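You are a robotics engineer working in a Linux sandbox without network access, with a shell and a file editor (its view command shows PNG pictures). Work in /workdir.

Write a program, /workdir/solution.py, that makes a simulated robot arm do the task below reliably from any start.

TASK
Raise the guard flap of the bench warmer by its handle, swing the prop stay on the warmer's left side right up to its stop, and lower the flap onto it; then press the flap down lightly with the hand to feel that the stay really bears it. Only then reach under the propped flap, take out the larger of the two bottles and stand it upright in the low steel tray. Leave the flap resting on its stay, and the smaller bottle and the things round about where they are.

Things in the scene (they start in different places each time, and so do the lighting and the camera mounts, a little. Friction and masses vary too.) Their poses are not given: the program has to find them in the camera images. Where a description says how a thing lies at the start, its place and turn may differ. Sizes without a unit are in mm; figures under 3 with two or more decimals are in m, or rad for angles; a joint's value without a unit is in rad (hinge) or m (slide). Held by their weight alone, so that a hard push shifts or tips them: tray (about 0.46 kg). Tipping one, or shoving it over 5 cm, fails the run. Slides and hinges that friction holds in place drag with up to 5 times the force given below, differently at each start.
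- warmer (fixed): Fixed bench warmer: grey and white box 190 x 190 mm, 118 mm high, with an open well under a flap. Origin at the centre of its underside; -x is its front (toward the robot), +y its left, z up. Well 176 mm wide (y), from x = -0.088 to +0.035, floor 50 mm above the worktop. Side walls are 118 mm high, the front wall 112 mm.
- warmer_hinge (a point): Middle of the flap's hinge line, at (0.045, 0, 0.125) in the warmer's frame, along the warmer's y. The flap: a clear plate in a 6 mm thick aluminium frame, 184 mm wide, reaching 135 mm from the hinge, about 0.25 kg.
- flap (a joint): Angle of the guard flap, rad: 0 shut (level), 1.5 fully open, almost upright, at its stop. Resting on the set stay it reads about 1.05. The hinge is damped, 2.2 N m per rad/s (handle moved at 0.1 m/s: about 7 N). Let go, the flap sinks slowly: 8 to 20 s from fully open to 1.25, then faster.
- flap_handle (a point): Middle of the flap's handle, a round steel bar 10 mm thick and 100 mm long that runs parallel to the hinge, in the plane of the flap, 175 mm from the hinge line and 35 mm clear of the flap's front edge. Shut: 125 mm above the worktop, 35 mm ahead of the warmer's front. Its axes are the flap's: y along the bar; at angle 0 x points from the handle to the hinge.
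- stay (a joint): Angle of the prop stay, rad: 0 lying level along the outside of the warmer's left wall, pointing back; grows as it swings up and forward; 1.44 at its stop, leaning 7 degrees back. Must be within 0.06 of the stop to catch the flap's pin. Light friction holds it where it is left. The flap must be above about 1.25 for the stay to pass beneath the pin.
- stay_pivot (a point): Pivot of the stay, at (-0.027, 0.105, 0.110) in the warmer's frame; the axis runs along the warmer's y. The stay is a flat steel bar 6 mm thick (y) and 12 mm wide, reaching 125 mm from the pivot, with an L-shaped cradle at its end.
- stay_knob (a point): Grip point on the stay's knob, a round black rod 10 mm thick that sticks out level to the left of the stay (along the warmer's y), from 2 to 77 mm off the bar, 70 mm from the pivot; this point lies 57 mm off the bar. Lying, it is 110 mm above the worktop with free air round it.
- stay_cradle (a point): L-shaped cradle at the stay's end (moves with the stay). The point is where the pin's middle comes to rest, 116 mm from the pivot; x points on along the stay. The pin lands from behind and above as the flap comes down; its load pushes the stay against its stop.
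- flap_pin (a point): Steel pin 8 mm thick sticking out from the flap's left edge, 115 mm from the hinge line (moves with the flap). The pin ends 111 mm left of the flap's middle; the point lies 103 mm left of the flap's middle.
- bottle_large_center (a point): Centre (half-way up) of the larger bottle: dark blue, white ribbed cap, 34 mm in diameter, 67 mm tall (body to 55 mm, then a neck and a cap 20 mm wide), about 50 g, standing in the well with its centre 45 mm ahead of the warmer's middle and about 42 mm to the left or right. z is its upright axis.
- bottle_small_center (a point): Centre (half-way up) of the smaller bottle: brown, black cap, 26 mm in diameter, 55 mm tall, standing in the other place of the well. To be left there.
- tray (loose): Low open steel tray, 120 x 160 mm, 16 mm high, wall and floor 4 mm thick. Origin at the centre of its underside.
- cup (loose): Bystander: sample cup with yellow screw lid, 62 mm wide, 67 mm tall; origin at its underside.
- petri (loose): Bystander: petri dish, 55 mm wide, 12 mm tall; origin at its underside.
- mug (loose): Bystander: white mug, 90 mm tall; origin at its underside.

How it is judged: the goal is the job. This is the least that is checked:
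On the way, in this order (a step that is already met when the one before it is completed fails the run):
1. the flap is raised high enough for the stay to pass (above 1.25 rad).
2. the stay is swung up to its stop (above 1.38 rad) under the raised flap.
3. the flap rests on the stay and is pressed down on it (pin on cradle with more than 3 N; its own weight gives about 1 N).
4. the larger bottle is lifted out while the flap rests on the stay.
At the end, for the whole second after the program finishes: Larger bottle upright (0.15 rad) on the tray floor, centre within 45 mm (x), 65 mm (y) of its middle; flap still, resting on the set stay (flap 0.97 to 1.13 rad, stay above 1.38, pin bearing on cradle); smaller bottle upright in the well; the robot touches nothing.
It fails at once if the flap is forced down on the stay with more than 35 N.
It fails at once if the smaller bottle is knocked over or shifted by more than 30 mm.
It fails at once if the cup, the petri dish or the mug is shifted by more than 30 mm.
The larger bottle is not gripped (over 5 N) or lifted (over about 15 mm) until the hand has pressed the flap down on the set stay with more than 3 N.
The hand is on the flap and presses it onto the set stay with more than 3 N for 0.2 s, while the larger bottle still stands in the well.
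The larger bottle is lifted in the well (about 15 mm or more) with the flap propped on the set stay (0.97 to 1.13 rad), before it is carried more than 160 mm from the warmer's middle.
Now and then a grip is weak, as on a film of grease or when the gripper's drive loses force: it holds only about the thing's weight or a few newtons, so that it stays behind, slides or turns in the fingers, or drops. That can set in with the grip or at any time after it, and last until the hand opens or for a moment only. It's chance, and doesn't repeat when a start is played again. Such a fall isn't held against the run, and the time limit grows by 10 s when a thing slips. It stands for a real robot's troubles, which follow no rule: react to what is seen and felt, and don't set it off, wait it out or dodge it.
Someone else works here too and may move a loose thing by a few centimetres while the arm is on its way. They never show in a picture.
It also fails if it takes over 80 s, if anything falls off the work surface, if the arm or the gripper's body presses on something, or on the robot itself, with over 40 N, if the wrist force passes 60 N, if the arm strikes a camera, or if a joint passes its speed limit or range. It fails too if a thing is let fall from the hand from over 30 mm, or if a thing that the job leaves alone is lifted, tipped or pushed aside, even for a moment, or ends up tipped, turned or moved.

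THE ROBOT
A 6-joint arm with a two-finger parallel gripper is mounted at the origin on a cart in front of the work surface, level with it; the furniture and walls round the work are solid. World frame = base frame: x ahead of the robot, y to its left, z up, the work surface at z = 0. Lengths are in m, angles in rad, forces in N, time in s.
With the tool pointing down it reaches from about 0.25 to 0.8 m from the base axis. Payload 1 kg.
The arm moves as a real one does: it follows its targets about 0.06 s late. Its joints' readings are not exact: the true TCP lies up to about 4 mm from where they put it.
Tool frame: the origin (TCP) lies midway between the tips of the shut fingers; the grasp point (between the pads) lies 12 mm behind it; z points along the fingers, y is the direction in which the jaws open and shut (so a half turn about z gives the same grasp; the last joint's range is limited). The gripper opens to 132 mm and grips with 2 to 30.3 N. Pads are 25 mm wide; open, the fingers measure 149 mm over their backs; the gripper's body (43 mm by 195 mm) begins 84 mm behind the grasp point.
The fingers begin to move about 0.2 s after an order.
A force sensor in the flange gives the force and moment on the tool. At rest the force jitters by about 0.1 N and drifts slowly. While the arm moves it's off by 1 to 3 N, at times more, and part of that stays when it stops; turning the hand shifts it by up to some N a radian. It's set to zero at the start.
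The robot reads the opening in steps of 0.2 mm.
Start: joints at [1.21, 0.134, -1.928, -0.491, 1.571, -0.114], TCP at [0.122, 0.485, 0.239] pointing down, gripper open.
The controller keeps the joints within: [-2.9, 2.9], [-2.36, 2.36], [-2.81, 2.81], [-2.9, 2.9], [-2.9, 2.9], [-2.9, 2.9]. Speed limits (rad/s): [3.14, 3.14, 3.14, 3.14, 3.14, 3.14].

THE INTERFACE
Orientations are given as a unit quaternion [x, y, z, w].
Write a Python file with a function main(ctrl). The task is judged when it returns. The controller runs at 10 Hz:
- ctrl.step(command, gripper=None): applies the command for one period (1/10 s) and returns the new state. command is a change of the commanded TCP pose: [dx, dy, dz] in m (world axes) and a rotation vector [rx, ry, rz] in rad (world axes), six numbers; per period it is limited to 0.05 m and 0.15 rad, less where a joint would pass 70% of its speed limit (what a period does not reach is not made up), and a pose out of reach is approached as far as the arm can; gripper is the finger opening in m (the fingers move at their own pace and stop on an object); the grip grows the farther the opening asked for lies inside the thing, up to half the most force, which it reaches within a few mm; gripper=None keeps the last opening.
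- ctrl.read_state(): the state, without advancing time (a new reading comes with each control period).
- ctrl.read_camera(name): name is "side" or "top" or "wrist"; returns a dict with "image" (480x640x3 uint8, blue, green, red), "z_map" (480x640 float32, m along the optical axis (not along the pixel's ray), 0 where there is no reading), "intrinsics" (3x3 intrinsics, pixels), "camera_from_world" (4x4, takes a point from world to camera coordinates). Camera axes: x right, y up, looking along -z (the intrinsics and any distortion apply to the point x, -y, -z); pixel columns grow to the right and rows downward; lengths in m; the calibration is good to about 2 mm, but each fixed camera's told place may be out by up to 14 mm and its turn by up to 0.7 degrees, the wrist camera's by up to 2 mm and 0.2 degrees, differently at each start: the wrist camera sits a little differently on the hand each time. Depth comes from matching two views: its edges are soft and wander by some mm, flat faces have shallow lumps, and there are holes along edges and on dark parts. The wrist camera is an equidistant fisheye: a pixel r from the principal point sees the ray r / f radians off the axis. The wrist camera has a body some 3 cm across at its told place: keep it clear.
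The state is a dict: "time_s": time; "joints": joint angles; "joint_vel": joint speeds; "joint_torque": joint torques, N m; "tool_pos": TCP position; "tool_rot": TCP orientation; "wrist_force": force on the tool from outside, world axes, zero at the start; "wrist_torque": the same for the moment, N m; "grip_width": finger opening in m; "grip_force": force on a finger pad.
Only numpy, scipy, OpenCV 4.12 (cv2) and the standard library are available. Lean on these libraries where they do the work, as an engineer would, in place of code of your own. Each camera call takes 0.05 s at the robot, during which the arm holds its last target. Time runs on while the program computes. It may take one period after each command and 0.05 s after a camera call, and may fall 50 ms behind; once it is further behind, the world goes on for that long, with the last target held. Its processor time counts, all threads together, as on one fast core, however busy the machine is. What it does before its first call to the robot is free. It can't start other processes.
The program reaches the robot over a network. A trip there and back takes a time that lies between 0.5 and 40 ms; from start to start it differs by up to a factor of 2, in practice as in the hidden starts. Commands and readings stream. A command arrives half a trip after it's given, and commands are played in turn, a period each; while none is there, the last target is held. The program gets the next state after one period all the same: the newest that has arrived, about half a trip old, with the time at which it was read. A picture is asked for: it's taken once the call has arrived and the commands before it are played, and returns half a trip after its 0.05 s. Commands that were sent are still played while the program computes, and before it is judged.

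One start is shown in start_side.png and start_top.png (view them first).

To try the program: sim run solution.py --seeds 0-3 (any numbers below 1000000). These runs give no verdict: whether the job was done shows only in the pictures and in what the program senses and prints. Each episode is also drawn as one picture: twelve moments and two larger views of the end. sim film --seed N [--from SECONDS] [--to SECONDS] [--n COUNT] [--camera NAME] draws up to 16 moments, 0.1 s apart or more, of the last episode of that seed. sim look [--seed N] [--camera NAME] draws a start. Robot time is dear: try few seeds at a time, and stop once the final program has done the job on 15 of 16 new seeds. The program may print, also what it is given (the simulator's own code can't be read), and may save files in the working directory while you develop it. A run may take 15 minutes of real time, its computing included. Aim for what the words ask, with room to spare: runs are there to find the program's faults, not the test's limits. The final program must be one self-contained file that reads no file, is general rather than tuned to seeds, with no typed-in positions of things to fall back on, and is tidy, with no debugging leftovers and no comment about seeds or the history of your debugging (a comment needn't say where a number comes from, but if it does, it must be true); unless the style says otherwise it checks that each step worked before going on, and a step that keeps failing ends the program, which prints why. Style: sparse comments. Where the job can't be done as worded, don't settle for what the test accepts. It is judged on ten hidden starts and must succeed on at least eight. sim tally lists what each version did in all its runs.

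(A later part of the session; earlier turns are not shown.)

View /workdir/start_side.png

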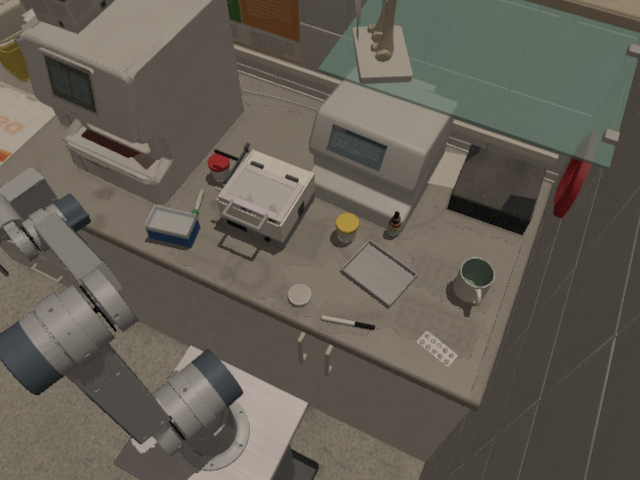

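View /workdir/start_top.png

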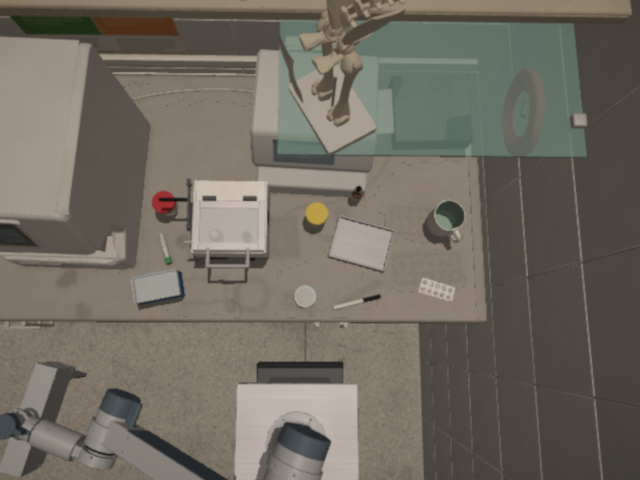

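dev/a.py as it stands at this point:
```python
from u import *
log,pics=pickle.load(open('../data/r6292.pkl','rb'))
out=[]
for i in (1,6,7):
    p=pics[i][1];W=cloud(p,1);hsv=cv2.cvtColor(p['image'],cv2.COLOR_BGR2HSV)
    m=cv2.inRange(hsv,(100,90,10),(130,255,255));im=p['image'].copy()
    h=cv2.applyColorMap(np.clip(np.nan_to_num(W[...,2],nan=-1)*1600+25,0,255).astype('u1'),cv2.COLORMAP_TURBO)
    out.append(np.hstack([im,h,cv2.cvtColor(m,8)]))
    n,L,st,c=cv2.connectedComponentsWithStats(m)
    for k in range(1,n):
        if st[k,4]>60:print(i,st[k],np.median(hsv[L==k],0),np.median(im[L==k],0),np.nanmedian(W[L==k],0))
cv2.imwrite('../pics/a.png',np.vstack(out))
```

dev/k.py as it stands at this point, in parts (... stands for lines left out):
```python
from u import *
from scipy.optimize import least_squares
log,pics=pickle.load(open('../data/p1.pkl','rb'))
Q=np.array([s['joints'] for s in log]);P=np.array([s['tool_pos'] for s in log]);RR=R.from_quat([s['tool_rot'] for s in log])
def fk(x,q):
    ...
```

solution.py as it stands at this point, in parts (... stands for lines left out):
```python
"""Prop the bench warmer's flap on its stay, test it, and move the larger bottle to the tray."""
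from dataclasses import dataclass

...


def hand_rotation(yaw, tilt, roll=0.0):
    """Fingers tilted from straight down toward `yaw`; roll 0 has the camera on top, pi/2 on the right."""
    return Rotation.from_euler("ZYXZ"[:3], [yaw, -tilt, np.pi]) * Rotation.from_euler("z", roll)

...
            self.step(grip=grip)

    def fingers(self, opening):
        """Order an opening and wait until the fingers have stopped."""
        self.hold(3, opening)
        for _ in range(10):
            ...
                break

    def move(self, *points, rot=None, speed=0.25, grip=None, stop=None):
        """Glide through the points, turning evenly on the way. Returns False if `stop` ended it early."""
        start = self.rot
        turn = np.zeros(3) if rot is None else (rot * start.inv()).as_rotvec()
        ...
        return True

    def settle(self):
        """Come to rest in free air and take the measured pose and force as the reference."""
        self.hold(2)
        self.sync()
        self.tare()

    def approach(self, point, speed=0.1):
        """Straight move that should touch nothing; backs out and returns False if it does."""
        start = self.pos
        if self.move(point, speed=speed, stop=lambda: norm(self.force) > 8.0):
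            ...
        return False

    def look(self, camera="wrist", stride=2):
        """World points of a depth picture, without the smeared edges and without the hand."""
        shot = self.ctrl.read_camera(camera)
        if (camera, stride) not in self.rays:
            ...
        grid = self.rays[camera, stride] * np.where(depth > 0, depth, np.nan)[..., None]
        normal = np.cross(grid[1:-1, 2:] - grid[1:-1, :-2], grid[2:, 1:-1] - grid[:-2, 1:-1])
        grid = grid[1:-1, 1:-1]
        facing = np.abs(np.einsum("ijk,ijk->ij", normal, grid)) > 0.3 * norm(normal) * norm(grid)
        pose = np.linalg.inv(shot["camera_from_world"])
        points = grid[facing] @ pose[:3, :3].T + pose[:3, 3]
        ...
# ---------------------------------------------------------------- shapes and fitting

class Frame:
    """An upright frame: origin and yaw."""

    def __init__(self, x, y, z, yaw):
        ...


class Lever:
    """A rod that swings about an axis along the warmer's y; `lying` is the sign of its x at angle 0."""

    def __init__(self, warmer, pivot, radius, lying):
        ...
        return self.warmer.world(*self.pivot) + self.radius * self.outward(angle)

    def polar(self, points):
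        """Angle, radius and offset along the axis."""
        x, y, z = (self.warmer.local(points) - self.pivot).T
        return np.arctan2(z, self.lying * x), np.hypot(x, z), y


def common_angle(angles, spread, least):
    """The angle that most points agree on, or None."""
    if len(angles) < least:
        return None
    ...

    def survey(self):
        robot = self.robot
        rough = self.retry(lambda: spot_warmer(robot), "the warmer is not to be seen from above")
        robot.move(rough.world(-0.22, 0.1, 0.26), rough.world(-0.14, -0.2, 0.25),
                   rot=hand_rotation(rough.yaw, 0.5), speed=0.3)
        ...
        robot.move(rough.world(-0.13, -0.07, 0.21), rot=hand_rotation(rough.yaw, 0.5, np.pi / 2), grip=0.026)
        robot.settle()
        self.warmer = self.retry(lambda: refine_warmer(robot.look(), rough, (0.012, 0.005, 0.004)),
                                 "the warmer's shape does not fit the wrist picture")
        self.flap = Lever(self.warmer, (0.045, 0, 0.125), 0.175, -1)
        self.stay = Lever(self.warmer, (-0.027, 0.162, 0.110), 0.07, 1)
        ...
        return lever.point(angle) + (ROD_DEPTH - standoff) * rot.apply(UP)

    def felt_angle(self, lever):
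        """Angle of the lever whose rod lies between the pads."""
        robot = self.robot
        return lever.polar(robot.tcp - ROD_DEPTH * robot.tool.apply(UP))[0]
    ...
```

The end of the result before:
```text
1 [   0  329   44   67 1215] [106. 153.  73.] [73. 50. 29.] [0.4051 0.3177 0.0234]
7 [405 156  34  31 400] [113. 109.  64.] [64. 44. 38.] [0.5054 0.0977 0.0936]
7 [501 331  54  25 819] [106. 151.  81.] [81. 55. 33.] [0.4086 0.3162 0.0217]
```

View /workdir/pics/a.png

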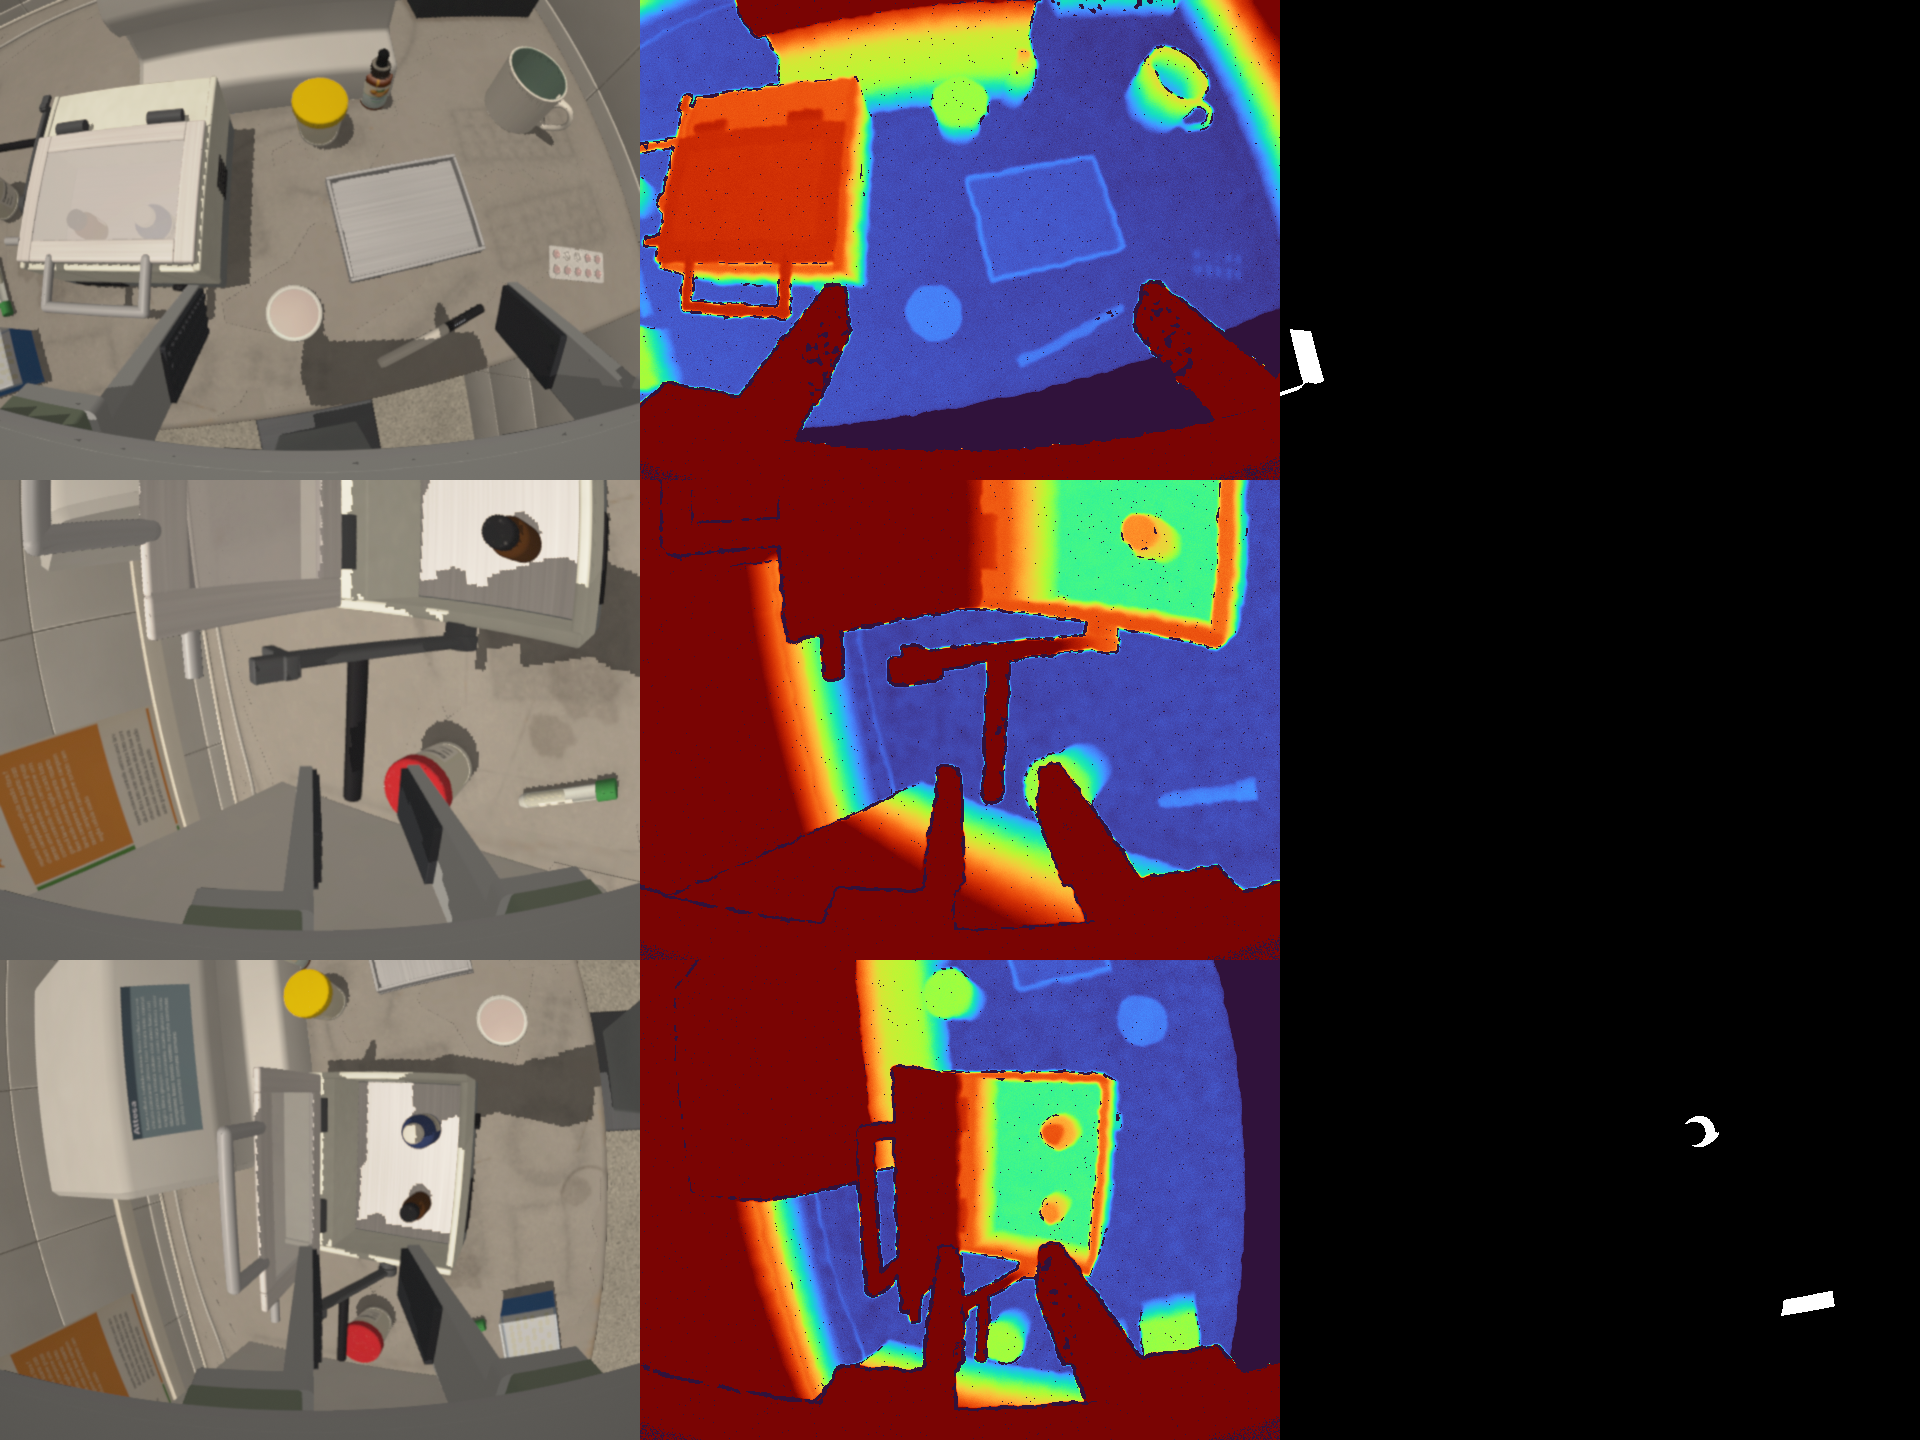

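```bash
cd /workdir; cat > solution.py <<'E'
"""Prop the bench warmer's flap on its stay, test it, and move the larger bottle to the tray."""
from dataclasses import dataclass
from itertools import product

import cv2
import numpy as np
from scipy.ndimage import uniform_filter1d
from scipy.optimize import least_squares
from scipy.spatial.transform import Rotation

cv2.setNumThreads(1)

PERIOD = 0.1
TRIES = 3
UP = np.array([0.0, 0.0, 1.0])

FLAP_OPEN = 1.5
FLAP_CLEAR = 1.36       # lowest angle that leaves time to swing the stay under the sinking pin
FLAP_PROPPED, FLAP_TOLERANCE = 1.05, 0.07
STAY_STOP, STAY_SET = 1.44, 1.39
PRESS_FORCE = 6.0
ROD_DEPTH = 0.018       # how far the fingertips reach past the handle or the knob
PAD_DEPTH = 0.012
BOTTLE_TILT = 0.73      # fingers clear the well's front wall, the camera clears the handle
BOTTLE_OPENING = 0.054

SHOULDER_HEIGHT, UPPER_ARM, FOREARM, SIDE_OFFSET, WRIST_LINK, HAND = 0.2508, 0.3629, 0.3313, 0.0568, 0.1562, 0.2156
FLANGE = Rotation.from_matrix([[0, -1, 0], [0, 0, -1], [1, 0, 0]])
JOINT_RANGE = np.array([2.9, 2.36, 2.81, 2.9, 2.9, 2.9])
CAMERA_ON_HAND = np.array([0.0735, -0.02, -0.156])


class Failure(Exception):
    pass


def retry(step, complaint):
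    for _ in range(TRIES):
        result = step()
        if result:
            return result
    raise Failure(complaint)


def norm(v):
    return np.linalg.norm(v, axis=-1)


def unit(v):
    return v / norm(v)[..., None]


def hand_rotation(yaw, tilt, roll=0.0):
    """Fingers tilted from straight down toward `yaw`; roll 0 has the camera on top, pi/2 on the right."""
    return Rotation.from_euler("ZYX", [yaw, -tilt, np.pi]) * Rotation.from_euler("z", roll)


def righting(axis):
    return Rotation.align_vectors(UP, axis)[0]


# ---------------------------------------------------------------- the robot

def wrist_angles(pos, rot):
    """Base angle, summed pitch of joints 2 to 4, joint 5 and joint 6 for a TCP pose."""
    x, y, _ = pos - HAND * rot.apply(UP)
    base = np.arctan2(y, x) - np.arcsin(min(1.0, SIDE_OFFSET / np.hypot(x, y)))
    pitch, q5, q6 = (Rotation.from_euler("z", -base) * rot * FLANGE.inv()).as_euler("YZY")
    return np.array([base, (pitch + np.pi / 2) % (2 * np.pi) - np.pi / 2, q5, -q6])


def reachable(pos, rot):
    base, pitch, q5, q6 = wrist_angles(pos, rot)
    x, y, z = pos - HAND * rot.apply(UP)
    out = x * np.cos(base) + y * np.sin(base) - WRIST_LINK * np.sin(pitch)
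    height = z - WRIST_LINK * np.cos(pitch)
    rise = height - SHOULDER_HEIGHT
    cosine = (out ** 2 + rise ** 2 - UPPER_ARM ** 2 - FOREARM ** 2) / (2 * UPPER_ARM * FOREARM)
    if abs(cosine) > 0.98 or out < 0.125 or height < 0.05 or np.sin(q5) < 0.4:
        return False
    bend = np.arccos(cosine)
    q2 = np.arctan2(out, rise) - np.arctan2(FOREARM * np.sin(bend), UPPER_ARM + FOREARM * cosine)
    return bool(np.all(np.abs([base, q2, bend, pitch - q2 - bend, q5, q6]) < JOINT_RANGE - 0.05))


def hand_room(points, pos, rot, opening):
    """Room to spare between the hand and the points, beyond the margin that each part needs."""
    p = (points - pos) @ rot.as_matrix()
    p = p[(p[:, 2] < 0.02) & (np.hypot(p[:, 0], p[:, 1]) < 0.14)]
    if len(p) < 3:
        return 0.02
    mirrored = np.column_stack([p[:, 0], np.abs(p[:, 1]), p[:, 2]])
    gaps = np.min([to_box(mirrored, [0, opening / 2 + 0.0045, -0.05], [0.0125, 0.0045, 0.05]) - 0.004,
                   to_box(p, [0, 0, -0.115], [0.0215, 0.0975, 0.03]) - 0.01,
                   to_rod(p, [0, 0, -0.15], [0, 0, -0.26], 0.04) - 0.015,
                   norm(p - CAMERA_ON_HAND) - 0.036], axis=0)
    return np.partition(gaps, 2)[2]


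@dataclass
class View:
    points: np.ndarray
    colours: np.ndarray
    eye: np.ndarray
    time: float


class Robot:
    def __init__(self, ctrl):
        self.ctrl = ctrl
        self.state = ctrl.read_state()
        self.rays = {}
        self.pos, self.rot = self.tcp, self.tool
        self.tare()

    @property
    def tcp(self):
        return np.array(self.state["tool_pos"])

    @property
    def tool(self):
        return Rotation.from_quat(self.state["tool_rot"])

    @property
    def force(self):
        return np.array(self.state["wrist_force"]) - self.bias

    @property
    def width(self):
        return self.state["grip_width"]

    def tare(self):
        self.bias = np.array(self.state["wrist_force"])

    def step(self, pos=None, rot=None, grip=None):
        pos = self.pos if pos is None else pos
        rot = self.rot if rot is None else rot
        self.state = self.ctrl.step(np.r_[pos - self.pos, (rot * self.rot.inv()).as_rotvec()], grip)
        self.pos, self.rot = np.array(pos), rot

    def hold(self, periods, grip=None):
        for _ in range(periods):
            self.step(grip=grip)

    def settle(self):
        """Come to rest in free air and take the measured pose and force as the reference."""
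        self.hold(2)
        self.pos, self.rot = self.tcp, self.tool
        self.tare()

    def fingers(self, opening):
        """Order an opening and wait until the fingers have stopped."""
        self.hold(3, opening)
        for _ in range(10):
            before = self.width
            self.step()
            if abs(self.width - before) < 0.001:
                break

    def move(self, *points, rot=None, speed=0.25, grip=None, stop=None):
        """Glide through the points, turning evenly on the way. Returns False if `stop` ended it early."""
        start = self.rot
        turn = np.zeros(3) if rot is None else (rot * start.inv()).as_rotvec()
        path = np.array([self.pos, *points])
        along = np.r_[0, np.cumsum(norm(np.diff(path, axis=0)) + 1e-9)]
        periods = int(np.ceil(max(along[-1] / speed, norm(turn) / 1.1, PERIOD) / PERIOD))
        share = np.clip(np.arange(-1, periods + 3) / periods, 0, 1)
        knots = np.column_stack([np.interp(share * along[-1], along, c) for c in path.T] + [share])
        for knot in uniform_filter1d(knots, 3, axis=0, mode="nearest")[1:-1]:
            self.step(knot[:3], Rotation.from_rotvec(turn * knot[3]) * start, grip)
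            if stop and stop():
                return False
        return True

    def turn(self, rot):
        """Turn on the spot, the way round that the wrist joints' ranges allow."""
        start, end = wrist_angles(self.pos, self.rot), wrist_angles(self.pos, rot)
        periods = int(norm(end - start) / 0.07) + 2
        for share in 0.5 - 0.5 * np.cos(np.linspace(0, np.pi, periods + 1)[1:]):
            base, pitch, q5, q6 = start + share * (end - start)
            self.step(rot=Rotation.from_euler("ZYZ", [base, pitch, q5]) * Rotation.from_euler("y", -q6) * FLANGE)
        self.settle()

    def approach(self, point, speed):
        """Straight move that should touch nothing; backs out and returns False if it does."""
        start = self.pos
        if self.move(point, speed=speed, stop=lambda: norm(self.force) > 7.0):
            return True
        self.move(start, speed=speed)
        return False

    def back_off(self, distance, speed=0.2):
        self.move(self.pos - distance * self.rot.apply(UP), speed=speed)

    def look(self, camera="wrist", stride=2):
        """World points of a depth picture, without the smeared edges and without the hand."""
        shot = self.ctrl.read_camera(camera)
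        if (camera, stride) not in self.rays:
            k = shot["intrinsics"]
            v, u = np.mgrid[0:480:stride, 0:640:stride]
            xy = np.stack([(u - k[0, 2]) / k[0, 0], (k[1, 2] - v) / k[1, 1]], -1)
            if camera == "wrist":
                angle = np.maximum(norm(xy), 1e-6)[..., None]
                xy *= np.tan(angle) / angle
            self.rays[camera, stride] = np.dstack([xy, -np.ones(u.shape)]).astype(np.float32)
        depth = shot["z_map"][::stride, ::stride]
        grid = self.rays[camera, stride] * np.where(depth > 0, depth, np.nan)[..., None]
        normal = np.cross(grid[1:-1, 2:] - grid[1:-1, :-2], grid[2:, 1:-1] - grid[:-2, 1:-1])
        grid = grid[1:-1, 1:-1]
        facing = np.abs(np.einsum("ijk,ijk->ij", normal, grid)) > 0.3 * norm(normal) * norm(grid)
        pose = np.linalg.inv(shot["camera_from_world"])
        points = grid[facing] @ pose[:3, :3].T + pose[:3, 3]
        colours = shot["image"][::stride, ::stride][1:-1, 1:-1][facing]
        x, y, z = ((points - self.tcp) @ self.tool.as_matrix()).T
        gap = np.abs(y) - self.width / 2
        finger = (gap > -0.003) & (gap < 0.02) & (np.abs(x) < 0.02) & (z < 0.008)
        body = (z < -0.065) & (np.abs(x) < 0.1) & (np.abs(y) < 0.12)
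        keep = ~(finger | body)
        return View(points[keep], colours[keep], pose[:3, 3], self.state["time_s"])


# ---------------------------------------------------------------- shapes

class Frame:
    """An upright frame: origin and yaw."""

    def __init__(self, x, y, z, yaw):
        self.origin, self.yaw = np.array([x, y, z]), yaw
        self.axes = Rotation.from_euler("z", yaw).as_matrix()

    def world(self, *xyz):
        return self.origin + self.axes @ xyz

    def local(self, points):
        return (points - self.origin) @ self.axes


def to_box(points, centre, half):
    d = np.abs(points - centre) - half
    return norm(np.maximum(d, 0)) + np.minimum(d.max(axis=1), 0)


def to_rod(points, start, end, radius):
    line = np.subtract(end, start)
    offset = points - start
    return norm(offset - np.clip(offset @ line / (line @ line), 0, 1)[:, None] * line) - radius


def thin(points, count):
    return points[::max(1, len(points) // count)]


def cells(points, corner, shape, cell):
    """Plan-view cell (row x, column y) of each point that lies on the map, and which points do."""
    index = np.floor((points[:, :2] - corner) / cell).astype(int)
    inside = ((index >= 0) & (index < shape)).all(axis=1)
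    return tuple(index[inside].T), inside


def disc(size):
    return cv2.getStructuringElement(cv2.MORPH_ELLIPSE, (size, size))


# ---------------------------------------------------------------- the warmer

def to_shut_warmer(points):
    mirrored = np.column_stack([points[:, 0], np.abs(points[:, 1]), points[:, 2]])
    return np.min([to_box(points, [0, 0, 0.0575], [0.095, 0.095, 0.0575]),
                   to_box(points, [-0.0225, 0, 0.1], [0.0675, 0.092, 0.0265]),
                   to_rod(mirrored, [-0.13, 0, 0.125], [-0.13, 0.05, 0.125], 0.005),
                   to_rod(mirrored, [-0.13, 0.05, 0.125], [-0.09, 0.05, 0.125], 0.004)], axis=0)


def spot_warmer(view):
    """Rough pose from above: the square patch at the height of the shut flap."""
    cell, corner = 0.004, np.array([0.2, -0.6])
    mask = np.zeros((175, 300), np.uint8)
    mask[cells(view.points[np.abs(view.points[:, 2] - 0.125) < 0.03], corner, mask.shape, cell)[0]] = 1
    mask = cv2.morphologyEx(cv2.morphologyEx(mask, cv2.MORPH_CLOSE, disc(7)), cv2.MORPH_OPEN, disc(13))
    outlines, _ = cv2.findContours(mask, cv2.RETR_EXTERNAL, cv2.CHAIN_APPROX_SIMPLE)
    boxes = [cv2.minAreaRect(outline[:, 0, ::-1].astype(np.float32)) for outline in outlines]
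    errors = [norm(np.array(size) * cell - 0.185) for _, size, _ in boxes]
    if not boxes or min(errors) > 0.06:
        return None
    centre, _, degrees = boxes[np.argmin(errors)]
    return Frame(*(corner + (np.array(centre) + 0.5) * cell), 0.0, np.radians((degrees + 45) % 90 - 45))


def fit_warmer(view, guess, gates):
    x, y, z = guess.local(view.points).T
    points = thin(view.points[(x > -0.16) & (x < 0.07) & (np.abs(y) < 0.095 + gates[0])
                              & (z > 0.03) & (z < 0.15)], 2000)

    def gaps(pose, chosen):
        return to_shut_warmer(Frame(*pose).local(chosen))

    pose = np.r_[guess.origin, guess.yaw]
    for gate in gates:
        near = points[np.abs(gaps(pose, points)) < gate]
        if len(near) < 200:
            return None
        pose = least_squares(gaps, pose, args=(near,), loss="soft_l1", f_scale=0.001,
                             x_scale=[1, 1, 1, 10], max_nfev=12).x
    print('warmer', pose.round(4), np.mean(np.abs(gaps(pose, points)) < 0.003))  #D
    return Frame(*pose) if np.mean(np.abs(gaps(pose, points)) < 0.003) > 0.7 else None


def propped_outline(warmer):
    """Points along the edges of the well, the propped flap, its handle and the stay."""
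    lines = [[(-0.088, -0.088, 0.112), (-0.088, 0.088, 0.112)],
             [(-0.022, -0.092, 0.242), (-0.022, 0.092, 0.242)],
             [(-0.046, -0.055, 0.279), (-0.046, 0.055, 0.279)],
             [(-0.033, 0.105, 0.11), (-0.017, 0.105, 0.234)],
             [(-0.023, 0.11, 0.18), (-0.023, 0.185, 0.18)]]
    for y in (-0.088, 0.088):
        lines += [[(-0.095, y, 0.118), (0.095, y, 0.118)], [(0.045, y, 0.125), (-0.022, y, 0.242)]]
    return np.array([warmer.world(*p) for start, end in lines for p in np.linspace(start, end, 60)])


class Lever:
    """A rod that swings about an axis along the warmer's y; `lying` is the sign of its x at angle 0."""

    def __init__(self, warmer, pivot, radius, lying):
        self.warmer, self.pivot, self.radius, self.lying = warmer, np.array(pivot), radius, lying

    def outward(self, angle):
        return self.warmer.axes @ [self.lying * np.cos(angle), 0, np.sin(angle)]

    def rising(self, angle):
        return self.outward(angle + np.pi / 2)

    def point(self, angle):
        return self.warmer.world(*self.pivot) + self.radius * self.outward(angle)

    def polar(self, points):
        """Angle, radius and offset along the axis."""
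        x, y, z = (self.warmer.local(points) - self.pivot).T
        return np.arctan2(z, self.lying * x), np.hypot(x, z), y

    def rod_angle(self, view):
        angle, radius, y = self.polar(view.points + 0.004 * unit(view.points - view.eye))
        on_rod = (np.abs(y) < 0.04) & (np.abs(radius - self.radius) < 0.008)
        return common_angle(angle[on_rod], 0.007 / self.radius, 15)


def common_angle(angles, spread, least):
    """The angle that most points agree on, or None."""
    counts, edges = np.histogram(angles, np.arange(-0.15, 1.7, spread / 2))
    near = angles[np.abs(angles - edges[np.argmax(counts)] - spread / 4) < spread]
    return float(np.median(near)) if len(near) >= least else None


# ---------------------------------------------------------------- the tray and the bottle

def find_tray(view, around, span):
    """Match the tray's rim in a height map. The frame's origin is on the tray's floor."""
    cell, size = 0.003, int(2 * span / 0.003)
    corner = around[:2] - span
    points = view.points[np.abs(view.points[:, 2] - 0.005) < 0.02]
    index, inside = cells(points, corner, (size, size), cell)
    height = np.full((size, size), -1.0, np.float32)
    np.maximum.at(height, index, points[inside, 2].astype(np.float32))
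    ground = cv2.erode(np.where(height > -1, height, 1).astype(np.float32), disc(9))
    rim = cv2.dilate((height - ground > 0.0065).astype(np.float32), disc(3))
    grid = np.stack(np.mgrid[-36:37, -36:37, :1], -1).reshape(-1, 3) * cell
    best = (0.0, None)
    for yaw in np.radians(np.arange(-90, 90, 4)):
        inset = -np.max(np.abs(Frame(0, 0, 0, yaw).local(grid)[:, :2]) - [0.058, 0.078], axis=1)
        edge, floor = np.abs(inset) < 0.0025, inset > 0.012
        pattern = (edge / edge.sum() - floor / floor.sum()).reshape(73, 73).astype(np.float32)
        _, score, _, (column, row) = cv2.minMaxLoc(cv2.matchTemplate(rim, pattern, cv2.TM_CCORR))
        if score > best[0]:
            best = (score, Frame(*(corner + (np.array([row, column]) + 36.5) * cell), 0.0, yaw))
    score, tray = best
    print('tray', round(score, 2), tray and (tray.origin.round(3), round(tray.yaw, 2)))  #D
    if score < 0.4:
        return None
    floor = points[(np.abs(tray.local(points)[:, :2]) < [0.045, 0.065]).all(axis=1)]
    if len(floor) < 50:
        return None
    tray.origin[2] = np.median(floor[:, 2])
    return tray


@dataclass
class Bottle:
    base: np.ndarray
    axis: np.ndarray

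    def at(self, height):
        return self.base + height * self.axis

    def to_part(self, points, low, high, radius):
        along = (points - self.base) @ self.axis
        across = norm(points - self.base - along[:, None] * self.axis)
        d = np.column_stack([across - radius, np.abs(along - (low + high) / 2) - (high - low) / 2])
        return norm(np.maximum(d, 0)) + np.minimum(d.max(axis=1), 0)

    def to_body(self, points):
        return self.to_part(points, 0.004, 0.051, 0.013) - 0.004

    def to_cap(self, points):
        return self.to_part(points, 0.055, 0.067, 0.01)

    def standing(self):
        return self.axis[2] > np.cos(0.3)


def is_blue(colours):
    hsv = cv2.cvtColor(colours[None], cv2.COLOR_BGR2HSV)
    return cv2.inRange(hsv, (98, 75, 10), (135, 255, 255))[0] > 0


def fit_bottle(body, others, guess, rigid=False):
    """Fit the body to the blue points and the cap to the others near it. Returns a score and the bottle."""
    across = righting(guess.axis).inv().as_matrix()[:, :2] * (not rigid)

    def posed(p):
        axis = unit(guess.axis + across @ p[3:])
        return Bottle(guess.at(0.045) + p[:3] - 0.045 * axis, axis)

    def gaps(p, cap):
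        bottle = posed(p)
        return np.r_[bottle.to_body(body), bottle.to_cap(cap), 0.01 * p[3:], 0.05 * p[:3]]

    p = np.zeros(5)
    for gate in (None, 0.009, 0.004):
        bottle = posed(p)
        cap = others[:0] if gate is None else others[(np.abs(bottle.to_cap(others)) < gate)
                                                     & (bottle.to_body(others) > 0.002)]
        p = least_squares(gaps, p, args=(thin(cap, 100),), loss="soft_l1", f_scale=0.001,
                          x_scale=[1, 1, 1, 30, 30], max_nfev=10).x
    bottle = posed(p)
    on_cap = np.sum((np.abs(bottle.to_cap(others)) < 0.002) & (bottle.to_body(others) > 0.002))
    on_body = np.mean(np.abs(bottle.to_body(body)) < 0.0025)
    return on_body * (0.4 + 0.6 * min(1.0, on_cap / 15)), bottle


def blue_patches(view):
    """Each bottle-sized blue patch with the other points round it, the largest first."""
    blue = is_blue(view.colours)
    points = view.points[blue & (view.points[:, 2] > -0.01)]
    mask = np.zeros((200, 300), np.uint8)
    index, inside = cells(points, np.array([0.1, -0.6]), mask.shape, 0.004)
    mask[index] = 1
    labels = cv2.connectedComponents(cv2.dilate(mask, disc(5)))[1][index]
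    patches = [points[inside][labels == label] for label in np.unique(labels)]
    for patch in sorted(patches, key=len, reverse=True):
        middle = patch.mean(axis=0)
        if len(patch) >= 15 and np.percentile(norm(patch - middle), 95) < 0.04:
            yield thin(patch, 200), view.points[~blue & (norm(view.points - middle) < 0.06)]


def find_bottle(view, expected=None):
    """The larger bottle, standing or lying; `expected` is tried first."""
    for body, others in blue_patches(view):
        middle = body.mean(axis=0)
        fits = []
        if expected and norm(middle - expected.at(0.035)) < 0.04:
            fits.append(fit_bottle(body, others, expected))
        if not fits or fits[0][0] < 0.85:
            centre = middle + 0.008 * unit(middle - view.eye)
            length = np.linalg.svd(body[:, :2] - middle[:2], full_matrices=False)[2][0]
            top = np.percentile(body[:, 2], 90)
            fits.append(fit_bottle(body, others, Bottle(np.r_[centre[:2], top - 0.054], UP), rigid=True))
            if fits[-1][0] < 0.85:
                fits += [fit_bottle(body, others, Bottle(centre - 0.0275 * axis, axis))
                         for axis in (np.r_[length, 0], -np.r_[length, 0])]
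        score, bottle = max(fits, key=lambda fit: fit[0])
        print('bottle', len(body), [round(f[0], 2) for f in fits], bottle.base.round(4), bottle.axis.round(2))  #D
        if score > 0.6:
            return bottle
    return None


# ---------------------------------------------------------------- the job

class Job:
    def __init__(self, ctrl):
        self.robot = Robot(ctrl)

    def run(self):
        self.survey()
        retry(self.prop_flap, "the flap could not be propped on its stay")
        self.robot.move(self.warmer.world(-0.115, 0, 0.3), rot=self.at_bottle, grip=BOTTLE_OPENING)
        self.robot.move(self.over_well)
        self.robot.settle()
        view = self.robot.look()
        if not self.propped(view):
            raise Failure("the flap does not rest on the stay after the press")
        self.move_bottle(view)
        if not self.propped(self.look_from(self.over_well)):
            raise Failure("the flap no longer rests on the stay")
        print("Done: the flap is propped and the larger bottle stands in the tray.")

    def survey(self):
        robot = self.robot
        rough = retry(lambda: spot_warmer(robot.look("top", stride=1)), "the warmer is not to be seen from above")
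        robot.move(rough.world(-0.22, 0.1, 0.26), rough.world(-0.14, -0.2, 0.25),
                   rot=hand_rotation(rough.yaw, 0.5), speed=0.3)
        robot.settle()
        view = robot.look()
        rough = fit_warmer(view, rough, (0.035, 0.012, 0.005)) or rough
        self.tray = (find_tray(view, robot.tcp, 0.36)
                     or retry(lambda: find_tray(robot.look(stride=1), robot.tcp, 0.36), "the tray is not to be seen"))
        self.clutter = thin(view.points[(view.points[:, 2] > 0.025) & (rough.local(view.points)[:, 1] < -0.11)], 3000)
        robot.move(rough.world(-0.13, -0.07, 0.21), rot=hand_rotation(rough.yaw, 0.5, np.pi / 2), grip=0.026)
        robot.settle()
        self.warmer = warmer = retry(lambda: fit_warmer(robot.look(), rough, (0.012, 0.005, 0.004)),
                                     "the warmer's shape does not fit the wrist picture")
        self.clutter = np.vstack([self.clutter, propped_outline(warmer)])
        self.flap = Lever(warmer, (0.045, 0, 0.125), 0.175, -1)
        self.stay = Lever(warmer, (-0.027, 0.162, 0.110), 0.07, 1)
        self.at_handle = hand_rotation(warmer.yaw, 0.5, np.pi / 2)
        # Leaning a little to the right keeps the wrist off what stands left of the warmer.
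        self.at_knob = hand_rotation(warmer.yaw, 0.78, np.pi / 2) * Rotation.from_euler("y", -0.12)
        self.at_bottle = hand_rotation(warmer.yaw, BOTTLE_TILT)
        self.over_well = warmer.world(-0.105, 0, 0.2)
        self.open_space = warmer.world(-0.07, -0.3, 0.23)

    # ------------------------------------------------------------ flap and stay

    def prop_flap(self):
        if self.raise_flap() and self.set_stay() and self.lower_flap() and self.press_flap():
            return True
        self.face_flap()
        return False

    def flap_angle(self, view):
        angle = self.flap.rod_angle(view)
        if angle is None:
            angles, radius, y = self.flap.polar(view.points + 0.0015 * unit(view.points - view.eye))
            on_plate = (np.abs(y) < 0.085) & (radius > 0.05) & (radius < 0.13) & (angles > -0.04)
            angle = common_angle(angles[on_plate], 0.04, 100)
        print('flap', view.time, angle, 'stay', self.stay.rod_angle(view))  #D
        return angle

    def propped(self, view):
        angle = self.flap_angle(view)
        return angle is not None and abs(angle - FLAP_PROPPED) < FLAP_TOLERANCE

    def face_flap(self):
        robot = self.robot
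        y = self.warmer.local(robot.pos)[1]
        robot.move(self.warmer.world(-0.085, y, 0.31), self.warmer.world(-0.085, 0, 0.33), rot=self.at_handle)
        robot.settle()

    def grip_point(self, lever, angle, rot, standoff=0.0):
        return lever.point(angle) + (ROD_DEPTH - standoff) * rot.apply(UP)

    def felt_angle(self, lever):
        """Angle of the lever whose rod lies between the pads."""
        return lever.polar(self.robot.tcp - ROD_DEPTH * self.robot.tool.apply(UP))[0]

    def holds_rod(self):
        return 0.0085 < self.robot.width < 0.02

    def let_go(self):
        self.robot.hold(3, 0.032)
        self.robot.back_off(0.045)

    def swing(self, lever, expected, speed, creep, resistance):
        """Carry the gripped rod along its arc until it meets a stop near the expected angle.

        Returns the angle at which it stopped, or None if the rod was lost or nothing stopped it."""
        robot = self.robot
        angle = self.felt_angle(lever)
        sense = np.sign(expected - angle)
        slack, pace, loads = robot.pos - lever.point(angle), 0.0, []
        while self.holds_rod():
            left = sense * (expected - angle) * lever.radius
            if left < -0.012:
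                break
            load = -sense * robot.force @ lever.rising(angle)
            print(f'   {robot.state["time_s"]:.1f} a {angle:.3f} felt {self.felt_angle(lever):.3f} load {load:.1f} rad {robot.force @ lever.outward(angle):.1f} w {robot.width:.4f} gf {robot.state["grip_force"]:.1f} v {pace:.3f}')  #V
            drag = np.median(loads[-5:]) if len(loads) >= 3 else np.inf
            if load > 25.0 or (left < 0.01 and load > drag + resistance):
                print('stop', round(self.felt_angle(lever), 3), round(load, 1), round(drag, 1), robot.state['time_s'])  #D
                return self.felt_angle(lever)
            loads.append(load)
            pace = min(speed, pace + 0.04, max(creep, 4.0 * (left - 0.003)))
            angle += sense * pace * PERIOD / lever.radius
            # Give way along the radius, so that a misjudged pivot does not bind.
            strain = robot.force @ lever.outward(angle)
            slack += lever.outward(angle) * np.clip(4e-5 * (strain - np.clip(strain, -2, 2)), -0.001, 0.001)
            robot.step(lever.point(angle) + slack)
        print('LOST', angle, robot.width, robot.state['time_s'])  #D
        return None

    def take_handle(self):
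        """Grip the handle wherever the flap is, allowing for its sinking."""
        robot = self.robot
        first = robot.look()
        before = self.flap_angle(first)
        if before is None:
            return False
        robot.move(self.grip_point(self.flap, before, self.at_handle, 0.045), rot=self.at_handle,
                   grip=0.026 + 0.03 * np.clip(before, 0, 1))
        robot.settle()
        second = robot.look()
        angle = self.flap_angle(second)
        if angle is None:
            return False
        sinking = np.clip((before - angle) / (second.time - first.time), 0, 0.2)
        rest = FLAP_PROPPED if self.stay_is_set(first) and angle > FLAP_PROPPED - FLAP_TOLERANCE else 0.0
        angle = max(angle - 1.1 * sinking, min(angle, rest), 0.0)
        robot.move(self.grip_point(self.flap, angle, self.at_handle, 0.04))
        if not robot.approach(self.grip_point(self.flap, angle, self.at_handle), 0.15):
            return False
        robot.fingers(0.008)
        if not self.holds_rod():
            self.let_go()
            return False
        return True

    def stay_is_set(self, view):
        return (self.stay.rod_angle(view) or 0.0) > STAY_SET

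    def raise_flap(self):
        if not self.take_handle():
            return False
        angle = self.swing(self.flap, FLAP_OPEN, 0.09, 0.007, 3.0)
        self.let_go()
        return angle is not None and angle > FLAP_OPEN - 0.06

    def set_stay(self):
        robot = self.robot
        robot.move(self.warmer.world(-0.015, 0.16, 0.31), self.grip_point(self.stay, 0.0, self.at_knob, 0.1),
                   rot=self.at_knob, speed=0.35)
        stopped = False
        for _ in range(TRIES + 1):
            robot.settle()
            view = robot.look()
            flap, stay = self.flap_angle(view), self.stay.rod_angle(view)
            if flap is None or stay is None:
                continue
            if stay > STAY_SET and (stopped or flap < FLAP_CLEAR):
                return True
            if flap < FLAP_CLEAR:
                break
            robot.move(self.grip_point(self.stay, stay, self.at_knob, 0.04), speed=0.3)
            if robot.approach(self.grip_point(self.stay, stay, self.at_knob), 0.15):
                robot.fingers(0.004)
                stopped = self.swing(self.stay, STAY_STOP, 0.08, 0.007, 4.0) is not None
                self.let_go()
        return False

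    def lower_flap(self):
        for _ in range(TRIES):
            self.face_flap()
            if self.take_handle():
                break
        else:
            return False
        angle = self.felt_angle(self.flap)
        if angle > FLAP_PROPPED + 0.025:
            angle = self.swing(self.flap, FLAP_PROPPED, 0.045, 0.004, 2.0)
        if angle is None or abs(angle - FLAP_PROPPED) > FLAP_TOLERANCE:
            self.let_go()
            return False
        return True

    def press_flap(self):
        """Open the hand round the handle and bear down with the upper finger; the flap must not yield."""
        robot, flap = self.robot, self.flap
        robot.fingers(0.015)
        robot.hold(2)
        robot.tare()
        start, angle = robot.pos, self.felt_angle(flap)
        down = -flap.rising(angle)
        borne = 0
        for _ in range(60):
            load = -robot.force @ down
            print(f'  press {load:.1f} {self.felt_angle(flap):.3f} {robot.width:.4f}', robot.force.round(1))  #V
            borne = borne + 1 if load > 0.75 * PRESS_FORCE else 0
            if borne >= 7 or (robot.pos - start) @ down > 0.012:
                break
            robot.step(robot.pos + down * np.clip(7e-5 * (PRESS_FORCE - load), -0.0005, 0.0004))
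        print('pressed', borne, round(load, 1), robot.state['time_s'])  #D
        robot.move(start, speed=0.03)
        self.let_go()
        return borne >= 7

    # ------------------------------------------------------------ bottle

    def move_bottle(self, view):
        bottle = find_bottle(view)
        for _ in range(TRIES + 1):
            if bottle is None:
                bottle, view = self.search_bottle()
            if self.in_tray(bottle):
                return
            held = self.pick(bottle, view)
            bottle = held and self.place(held)
            if bottle:
                view = self.robot.look()
                bottle = find_bottle(view, bottle)
                self.tray = find_tray(view, self.tray.origin, 0.2) or self.tray
                if bottle and self.in_tray(bottle):
                    return
            bottle = None
        raise Failure("the larger bottle could not be stood in the tray")

    def in_tray(self, bottle):
        return bottle.standing() and bool(np.all(np.abs(self.tray.local(bottle.base)) < [0.042, 0.062, 0.007]))

    def in_well(self, point):
        return bool(np.all(np.abs(self.warmer.local(point)[:2]) < 0.095))

    def route(self, goal):
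        """Waypoints that pass over the clutter and in front of the propped flap."""
        start, end = self.warmer.local(self.robot.pos), self.warmer.local(goal)
        path = [(start[0], start[1], max(start[2], 0.175))]
        for y in sorted((-0.2, 0.2), key=lambda y: abs(y - start[1])):
            if min(start[1], end[1]) < y < max(start[1], end[1]):
                path.append((np.clip(min(start[0], end[0]), -0.08, -0.045), y, 0.18))
        path.append((end[0], end[1], max(end[2], 0.175)))
        return [self.warmer.world(*p) for p in path] + [goal]

    def travel(self, goal, rot, stop=None):
        """Large turns are made in the open, beside the warmer."""
        robot = self.robot
        if (rot * robot.rot.inv()).magnitude() > 0.35:
            if not robot.move(*self.route(self.open_space), stop=stop):
                return False
            robot.turn(rot)
        arrived = robot.move(*self.route(goal), rot=rot, stop=stop)
        robot.settle()
        return arrived

    def look_from(self, point):
        self.travel(point, self.at_bottle)
        return self.robot.look()

    def search_bottle(self):
        """Look from where the hand is, then over the well and the bench, until the bottle is seen at rest."""
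        robot = self.robot
        robot.fingers(BOTTLE_OPENING)
        for spot in (None, self.over_well, self.open_space, self.warmer.world(-0.16, -0.16, 0.3)):
            if spot is not None:
                self.travel(spot, hand_rotation(self.warmer.yaw, BOTTLE_TILT if spot is self.over_well else 0.4))
            bottle = find_bottle(robot.look())
            for _ in range(10):
                if bottle is None:
                    break
                robot.hold(3)
                view = robot.look()
                before, bottle = bottle, find_bottle(view, bottle)
                if bottle and norm(bottle.base - before.base) < 0.003:
                    return bottle, view
        raise Failure("the larger bottle is nowhere to be seen")

    def obstacles(self, view, bottle):
        points = view.points[norm(view.points - bottle.at(0.035)) < 0.3]
        return np.vstack([self.clutter, thin(points[to_rod(points, bottle.base, bottle.at(0.06), 0.024) > 0], 6000)])

    def plan_grasp(self, bottle, view):
        """The handiest grasp with room for the hand, slanted so that the bottle can then be stood up."""
        obstacles = self.obstacles(view, bottle)
        standing = bottle.standing()
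        if standing:
            bottle = Bottle(bottle.at(0.046) - 0.046 * UP, UP)
            options = product(self.warmer.yaw + np.array([0, -0.2, 0.2, -0.5, 0.5, -1.0, 1.0]),
                              (BOTTLE_TILT, 0.62, 0.85, 0.4), (0.0,), (0.046, 0.05))
        else:
            heading = np.arctan2(bottle.axis[1], bottle.axis[0])
            options = product(heading + np.pi + np.array([0, -0.25, 0.25]), (BOTTLE_TILT, 0.9, 0.55),
                              (0.0, np.pi), (0.036, 0.044))
        leaning = righting(bottle.axis).inv()
        grasps = []
        for yaw, tilt, roll, height in options:
            rot = leaning * hand_rotation(yaw + (0.0 if standing else np.pi), tilt, roll)
            pos = bottle.at(height) + PAD_DEPTH * rot.apply(UP)
            grasps.append(((rot * self.at_bottle.inv()).magnitude() + abs(tilt - BOTTLE_TILT) + height, pos, rot))
        best = (-0.004, None)
        for _, pos, rot in sorted(grasps, key=lambda grasp: grasp[0]):
            stations = [pos, pos - 0.05 * rot.apply(UP), self.lifted(pos)]
            if all(reachable(p, rot) for p in stations + [self.open_space]):
                room = min(hand_room(obstacles, p, rot, BOTTLE_OPENING) for p in stations)
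                if room > best[0]:
                    best = (room, (pos, rot))
                if room > 0:
                    break
        if best[1] is None:
            raise Failure("the larger bottle lies where the hand cannot take it")
        print('grasp', round(best[0], 4), self.warmer.local(best[1][0]).round(4), (best[1][1] * self.at_bottle.inv()).as_rotvec().round(2))  #D
        return best[1]

    def lifted(self, pos):
        x, y, z = self.warmer.local(pos)
        return self.warmer.world(min(x, -0.042) if self.in_well(pos) else x, y, z + 0.088)

    def holds_bottle(self):
        return self.robot.width > 0.012

    def pick(self, bottle, view):
        """Grip and lift the bottle. Returns its pose in the hand's frame, or None."""
        robot = self.robot
        pos, rot = self.plan_grasp(bottle, view)
        for _ in range(TRIES):
            ready = pos - 0.05 * rot.apply(UP)
            if norm(ready - robot.pos) < 0.1 and (rot * robot.rot.inv()).magnitude() < 0.35:
                robot.move(ready, rot=rot, grip=BOTTLE_OPENING)
                robot.settle()
            else:
                self.travel(ready, rot)
            view = robot.look()
            bottle = find_bottle(view, bottle)
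            if bottle is None:
                return None
            planned, (pos, rot) = pos, self.plan_grasp(bottle, view)
            if norm(pos - planned) < 0.008 and (rot * robot.rot.inv()).magnitude() < 0.15:
                break
        else:
            return None
        robot.move(pos - 0.045 * rot.apply(UP), rot=rot)
        if not robot.approach(pos, 0.07):
            return None
        robot.fingers(0.0)
        print('grip', robot.width, robot.state['grip_force'], robot.force.round(1), robot.state['time_s'])  #D
        held = self.in_hand(Bottle(bottle.base, UP) if bottle.standing() else bottle)
        if self.holds_bottle() and robot.move(self.lifted(pos), speed=0.12, stop=lambda: not self.holds_bottle()):
            robot.settle()
            return self.check_held(held, robot.look())
        print('SLIP lift', robot.state['time_s'])  #D
        robot.move(self.lifted(pos), grip=BOTTLE_OPENING)
        return None

    def in_hand(self, bottle):
        back = self.robot.tool.inv()
        return Bottle(back.apply(bottle.base - self.robot.tcp), back.apply(bottle.axis))

    def in_world(self, held):
        return Bottle(self.robot.tcp + self.robot.tool.apply(held.base), self.robot.tool.apply(held.axis))

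    def check_held(self, held, view):
        """The bottle's pose in the hand, updated if it is seen to have slid or turned; None if it is gone."""
        if not self.holds_bottle():
            return None
        seen = find_bottle(view, self.in_world(held))
        if seen is None:
            return held
        seen = self.in_hand(seen)
        print('held', (seen.base - held.base).round(4), (seen.axis - held.axis).round(2), self.robot.width, self.robot.state['grip_force'])  #D
        moved = norm(seen.at(0.055) - held.at(0.055)) > 0.004 or seen.axis @ held.axis < np.cos(0.15)
        return seen if moved else held

    def plan_placing(self, held, obstacles):
        """The handiest pose that stands the held bottle near the middle of the tray's floor."""
        robot = self.robot
        upright = righting(robot.rot.apply(held.axis)) * robot.rot
        yaws = sorted(np.radians(np.arange(-180, 180, 15)),
                      key=lambda yaw: (Rotation.from_euler("z", yaw) * upright * self.at_bottle.inv()).magnitude())
        spots = [self.tray.world(x, y, 0) for x, y in ((0, 0), (0, -0.025), (0, 0.025), (-0.015, 0), (0.015, 0))]
        best = (-0.008, None)
        for yaw, spot in product(yaws, spots):
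            rot = Rotation.from_euler("z", yaw) * upright
            pos = spot - rot.apply(held.base)
            stations = [pos, pos + 0.06 * UP, pos - 0.05 * rot.apply(UP)]
            if all(reachable(p, rot) for p in stations + [self.open_space]):
                room = min(hand_room(obstacles, p, rot, BOTTLE_OPENING) for p in stations)
                if room > best[0]:
                    best = (room, (pos, rot))
                if room > 0.005:
                    break
        if best[1] is None:
            raise Failure("there is no room for the hand to stand the bottle in the tray")
        print('placing', round(best[0], 4), best[1][0].round(4), (best[1][1] * self.at_bottle.inv()).as_rotvec().round(2))  #D
        return best[1]

    def place(self, held):
        """Carry the bottle to the tray and set it down. Returns where it should stand, or None if it fell."""
        robot = self.robot

        def lost():
            return not self.holds_bottle()

        sag = 0.13 - self.warmer.local(self.in_world(held).base)[2]
        if self.in_well(robot.pos) and sag > 0:
            robot.move(robot.pos + min(sag, 0.03) * UP, speed=0.1)
        pos, rot = self.plan_placing(held, self.clutter)
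        if not self.travel(pos + 0.08 * UP, rot, stop=lost):
            print('SLIP carry', robot.state['time_s'])  #D
            return None
        # The tray may have been moved and the bottle may have slipped: look again on the way down.
        for height in (0.025, 0.025, 0.025, 0.025):
            view = robot.look()
            held = self.check_held(held, view)
            if held is None:
                return None
            self.tray = find_tray(view, self.tray.origin, 0.2) or self.tray
            pos, rot = self.plan_placing(held, self.obstacles(view, self.in_world(held)))
            turn = (rot * robot.rot.inv()).magnitude()
            if norm(pos + height * UP - robot.pos) < 0.01 and turn < 0.1:
                break
            if turn > 0.6:
                self.travel(pos + height * UP, rot, stop=lost)
            else:
                robot.move(np.r_[pos[:2], max(robot.pos[2] - 0.03, pos[2] + height)], pos + height * UP,
                           rot=rot, speed=0.15, stop=lost)
                robot.settle()

        def landed():
            return lost() or robot.force[2] > 2.5

        touched = not (robot.move(np.r_[robot.pos[:2], pos[2] + 0.004], speed=0.05, stop=landed)
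                       and robot.move(np.r_[robot.pos[:2], pos[2] - 0.008], speed=0.007, stop=landed))
        print('down', touched, round(robot.pos[2] - pos[2], 4), robot.force.round(1), robot.width, robot.state['time_s'])  #D
        stood = self.in_world(held)
        robot.fingers(BOTTLE_OPENING)
        robot.back_off(0.06, speed=0.15)
        robot.settle()
        return stood


def main(ctrl):
    try:
        Job(ctrl).run()
    except Failure as failure:
        print("Stopped:", failure)
E
mv solution.py dev/src.py
cat > dev/go.sh <<'E'
# usage: go.sh seeds [extra.py]; V=1 for verbose
cd /workdir; (if [ -z "$V" ]; then grep -v '#V$' dev/src.py; else cat dev/src.py; fi; cat $2 dev/wrap.py) > dev/t.py; sim run dev/t.py --seeds $1
E
cat > dev/rp.py <<'E'
import pickle,sys,time,cv2
from src import *
np.set_printoptions(precision=4,suppress=True,linewidth=160)
def view(pics,i,stride=2):
    n,p,s=pics[i]
    class C:
        def read_state(_):return s
        def read_camera(_,n):return p
    return Robot(C()).look(n,stride)
def load(t): return pickle.load(open(f'/workdir/data/r{t}.pkl','rb'))
E
cd dev; cat > a.py <<'E'
from rp import *
log,pics=load(6292)
def T(f,*a):
    t=time.process_time();r=f(*a);print('   t',round(time.process_time()-t,3));return r
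v=T(view,pics,1);tr=T(find_tray,v,pics[1][2]['tool_pos'],.36);print(tr.origin)
for i in(7,8): T(find_bottle,view(pics,i))
for s in log[::30]: print(wrist_angles(s['tool_pos'],Rotation.from_quat(s['tool_rot'])),s['joints'],reachable(s['tool_pos'],Rotation.from_quat(s['tool_rot'])))
l,p=pickle.load(open('../data/p1.pkl','rb'));p=[('wrist',x['wrist'],x['s']) for x in p]
for i in(4,5):T(find_tray,view(p,i),tr.origin,.2)
ax=np.array([1.,0,0]);print((righting(ax).inv()*hand_rotation(0,.73)).as_matrix())
E
python3 a.py
```

```text
   t 0.074
tray 0.99 (array([ 0.502, -0.157,  0.   ]), np.float64(0.03))
   t 0.224
[ 0.5017 -0.1565 -0.0002]
bottle 198 [np.float64(0.23), np.float64(0.22), np.float64(0.22)] [ 0.4043  0.3254 -0.005 ] [0. 0. 1.]
bottle 72 [np.float64(0.68), np.float64(0.34), np.float64(0.34)] [0.519  0.0995 0.0467] [0. 0. 1.]
   t 0.535
bottle 228 [np.float64(0.18), np.float64(0.18), np.float64(0.18)] [ 0.4089  0.3259 -0.0148] [0. 0. 1.]
bottle 53 [np.float64(0.77), np.float64(0.36), np.float64(0.36)] [0.516  0.1032 0.0463] [0. 0. 1.]
   t 0.461
[ 1.2085  1.5724  1.5707 -0.1131] [ 1.2086  0.1334 -1.9307 -0.4918  1.5707 -0.1131] True
[-0.1989  1.0683  1.584   0.318 ] [-0.1988 -0.146  -2.5899 -1.3755  1.584   0.3182] True
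[0.3013 1.1167 1.348  1.9934] [ 0.3014  0.5564 -2.4483 -1.888   1.348   1.9935] True
[0.1945 1.0928 1.3969 1.8949] [ 0.1946  0.2216 -2.0451 -1.1738  1.3968  1.8949] True
[0.4505 0.8674 1.2596 2.0287] [ 0.4506  0.8081 -1.8399 -1.7806  1.2596  2.0288] True
[0.4668 0.8404 1.2487 2.0357] [ 0.4669  0.7889 -1.8748 -1.8233  1.2487  2.0358] True
[0.1878 1.1063 1.4011 1.8899] [ 0.1879  0.1638 -1.9548 -1.0123  1.4011  1.89  ] True
tray 0.64 (array([ 0.501, -0.157,  0.   ]), np.float64(0.03))
   t 0.549
tray 0.76 (array([ 0.501, -0.157,  0.   ]), np.float64(0.03))
   t 0.544
[[ 0.6669  0.     -0.7452]
 [ 0.     -1.     -0.    ]
 [-0.7452  0.     -0.6669]]
```

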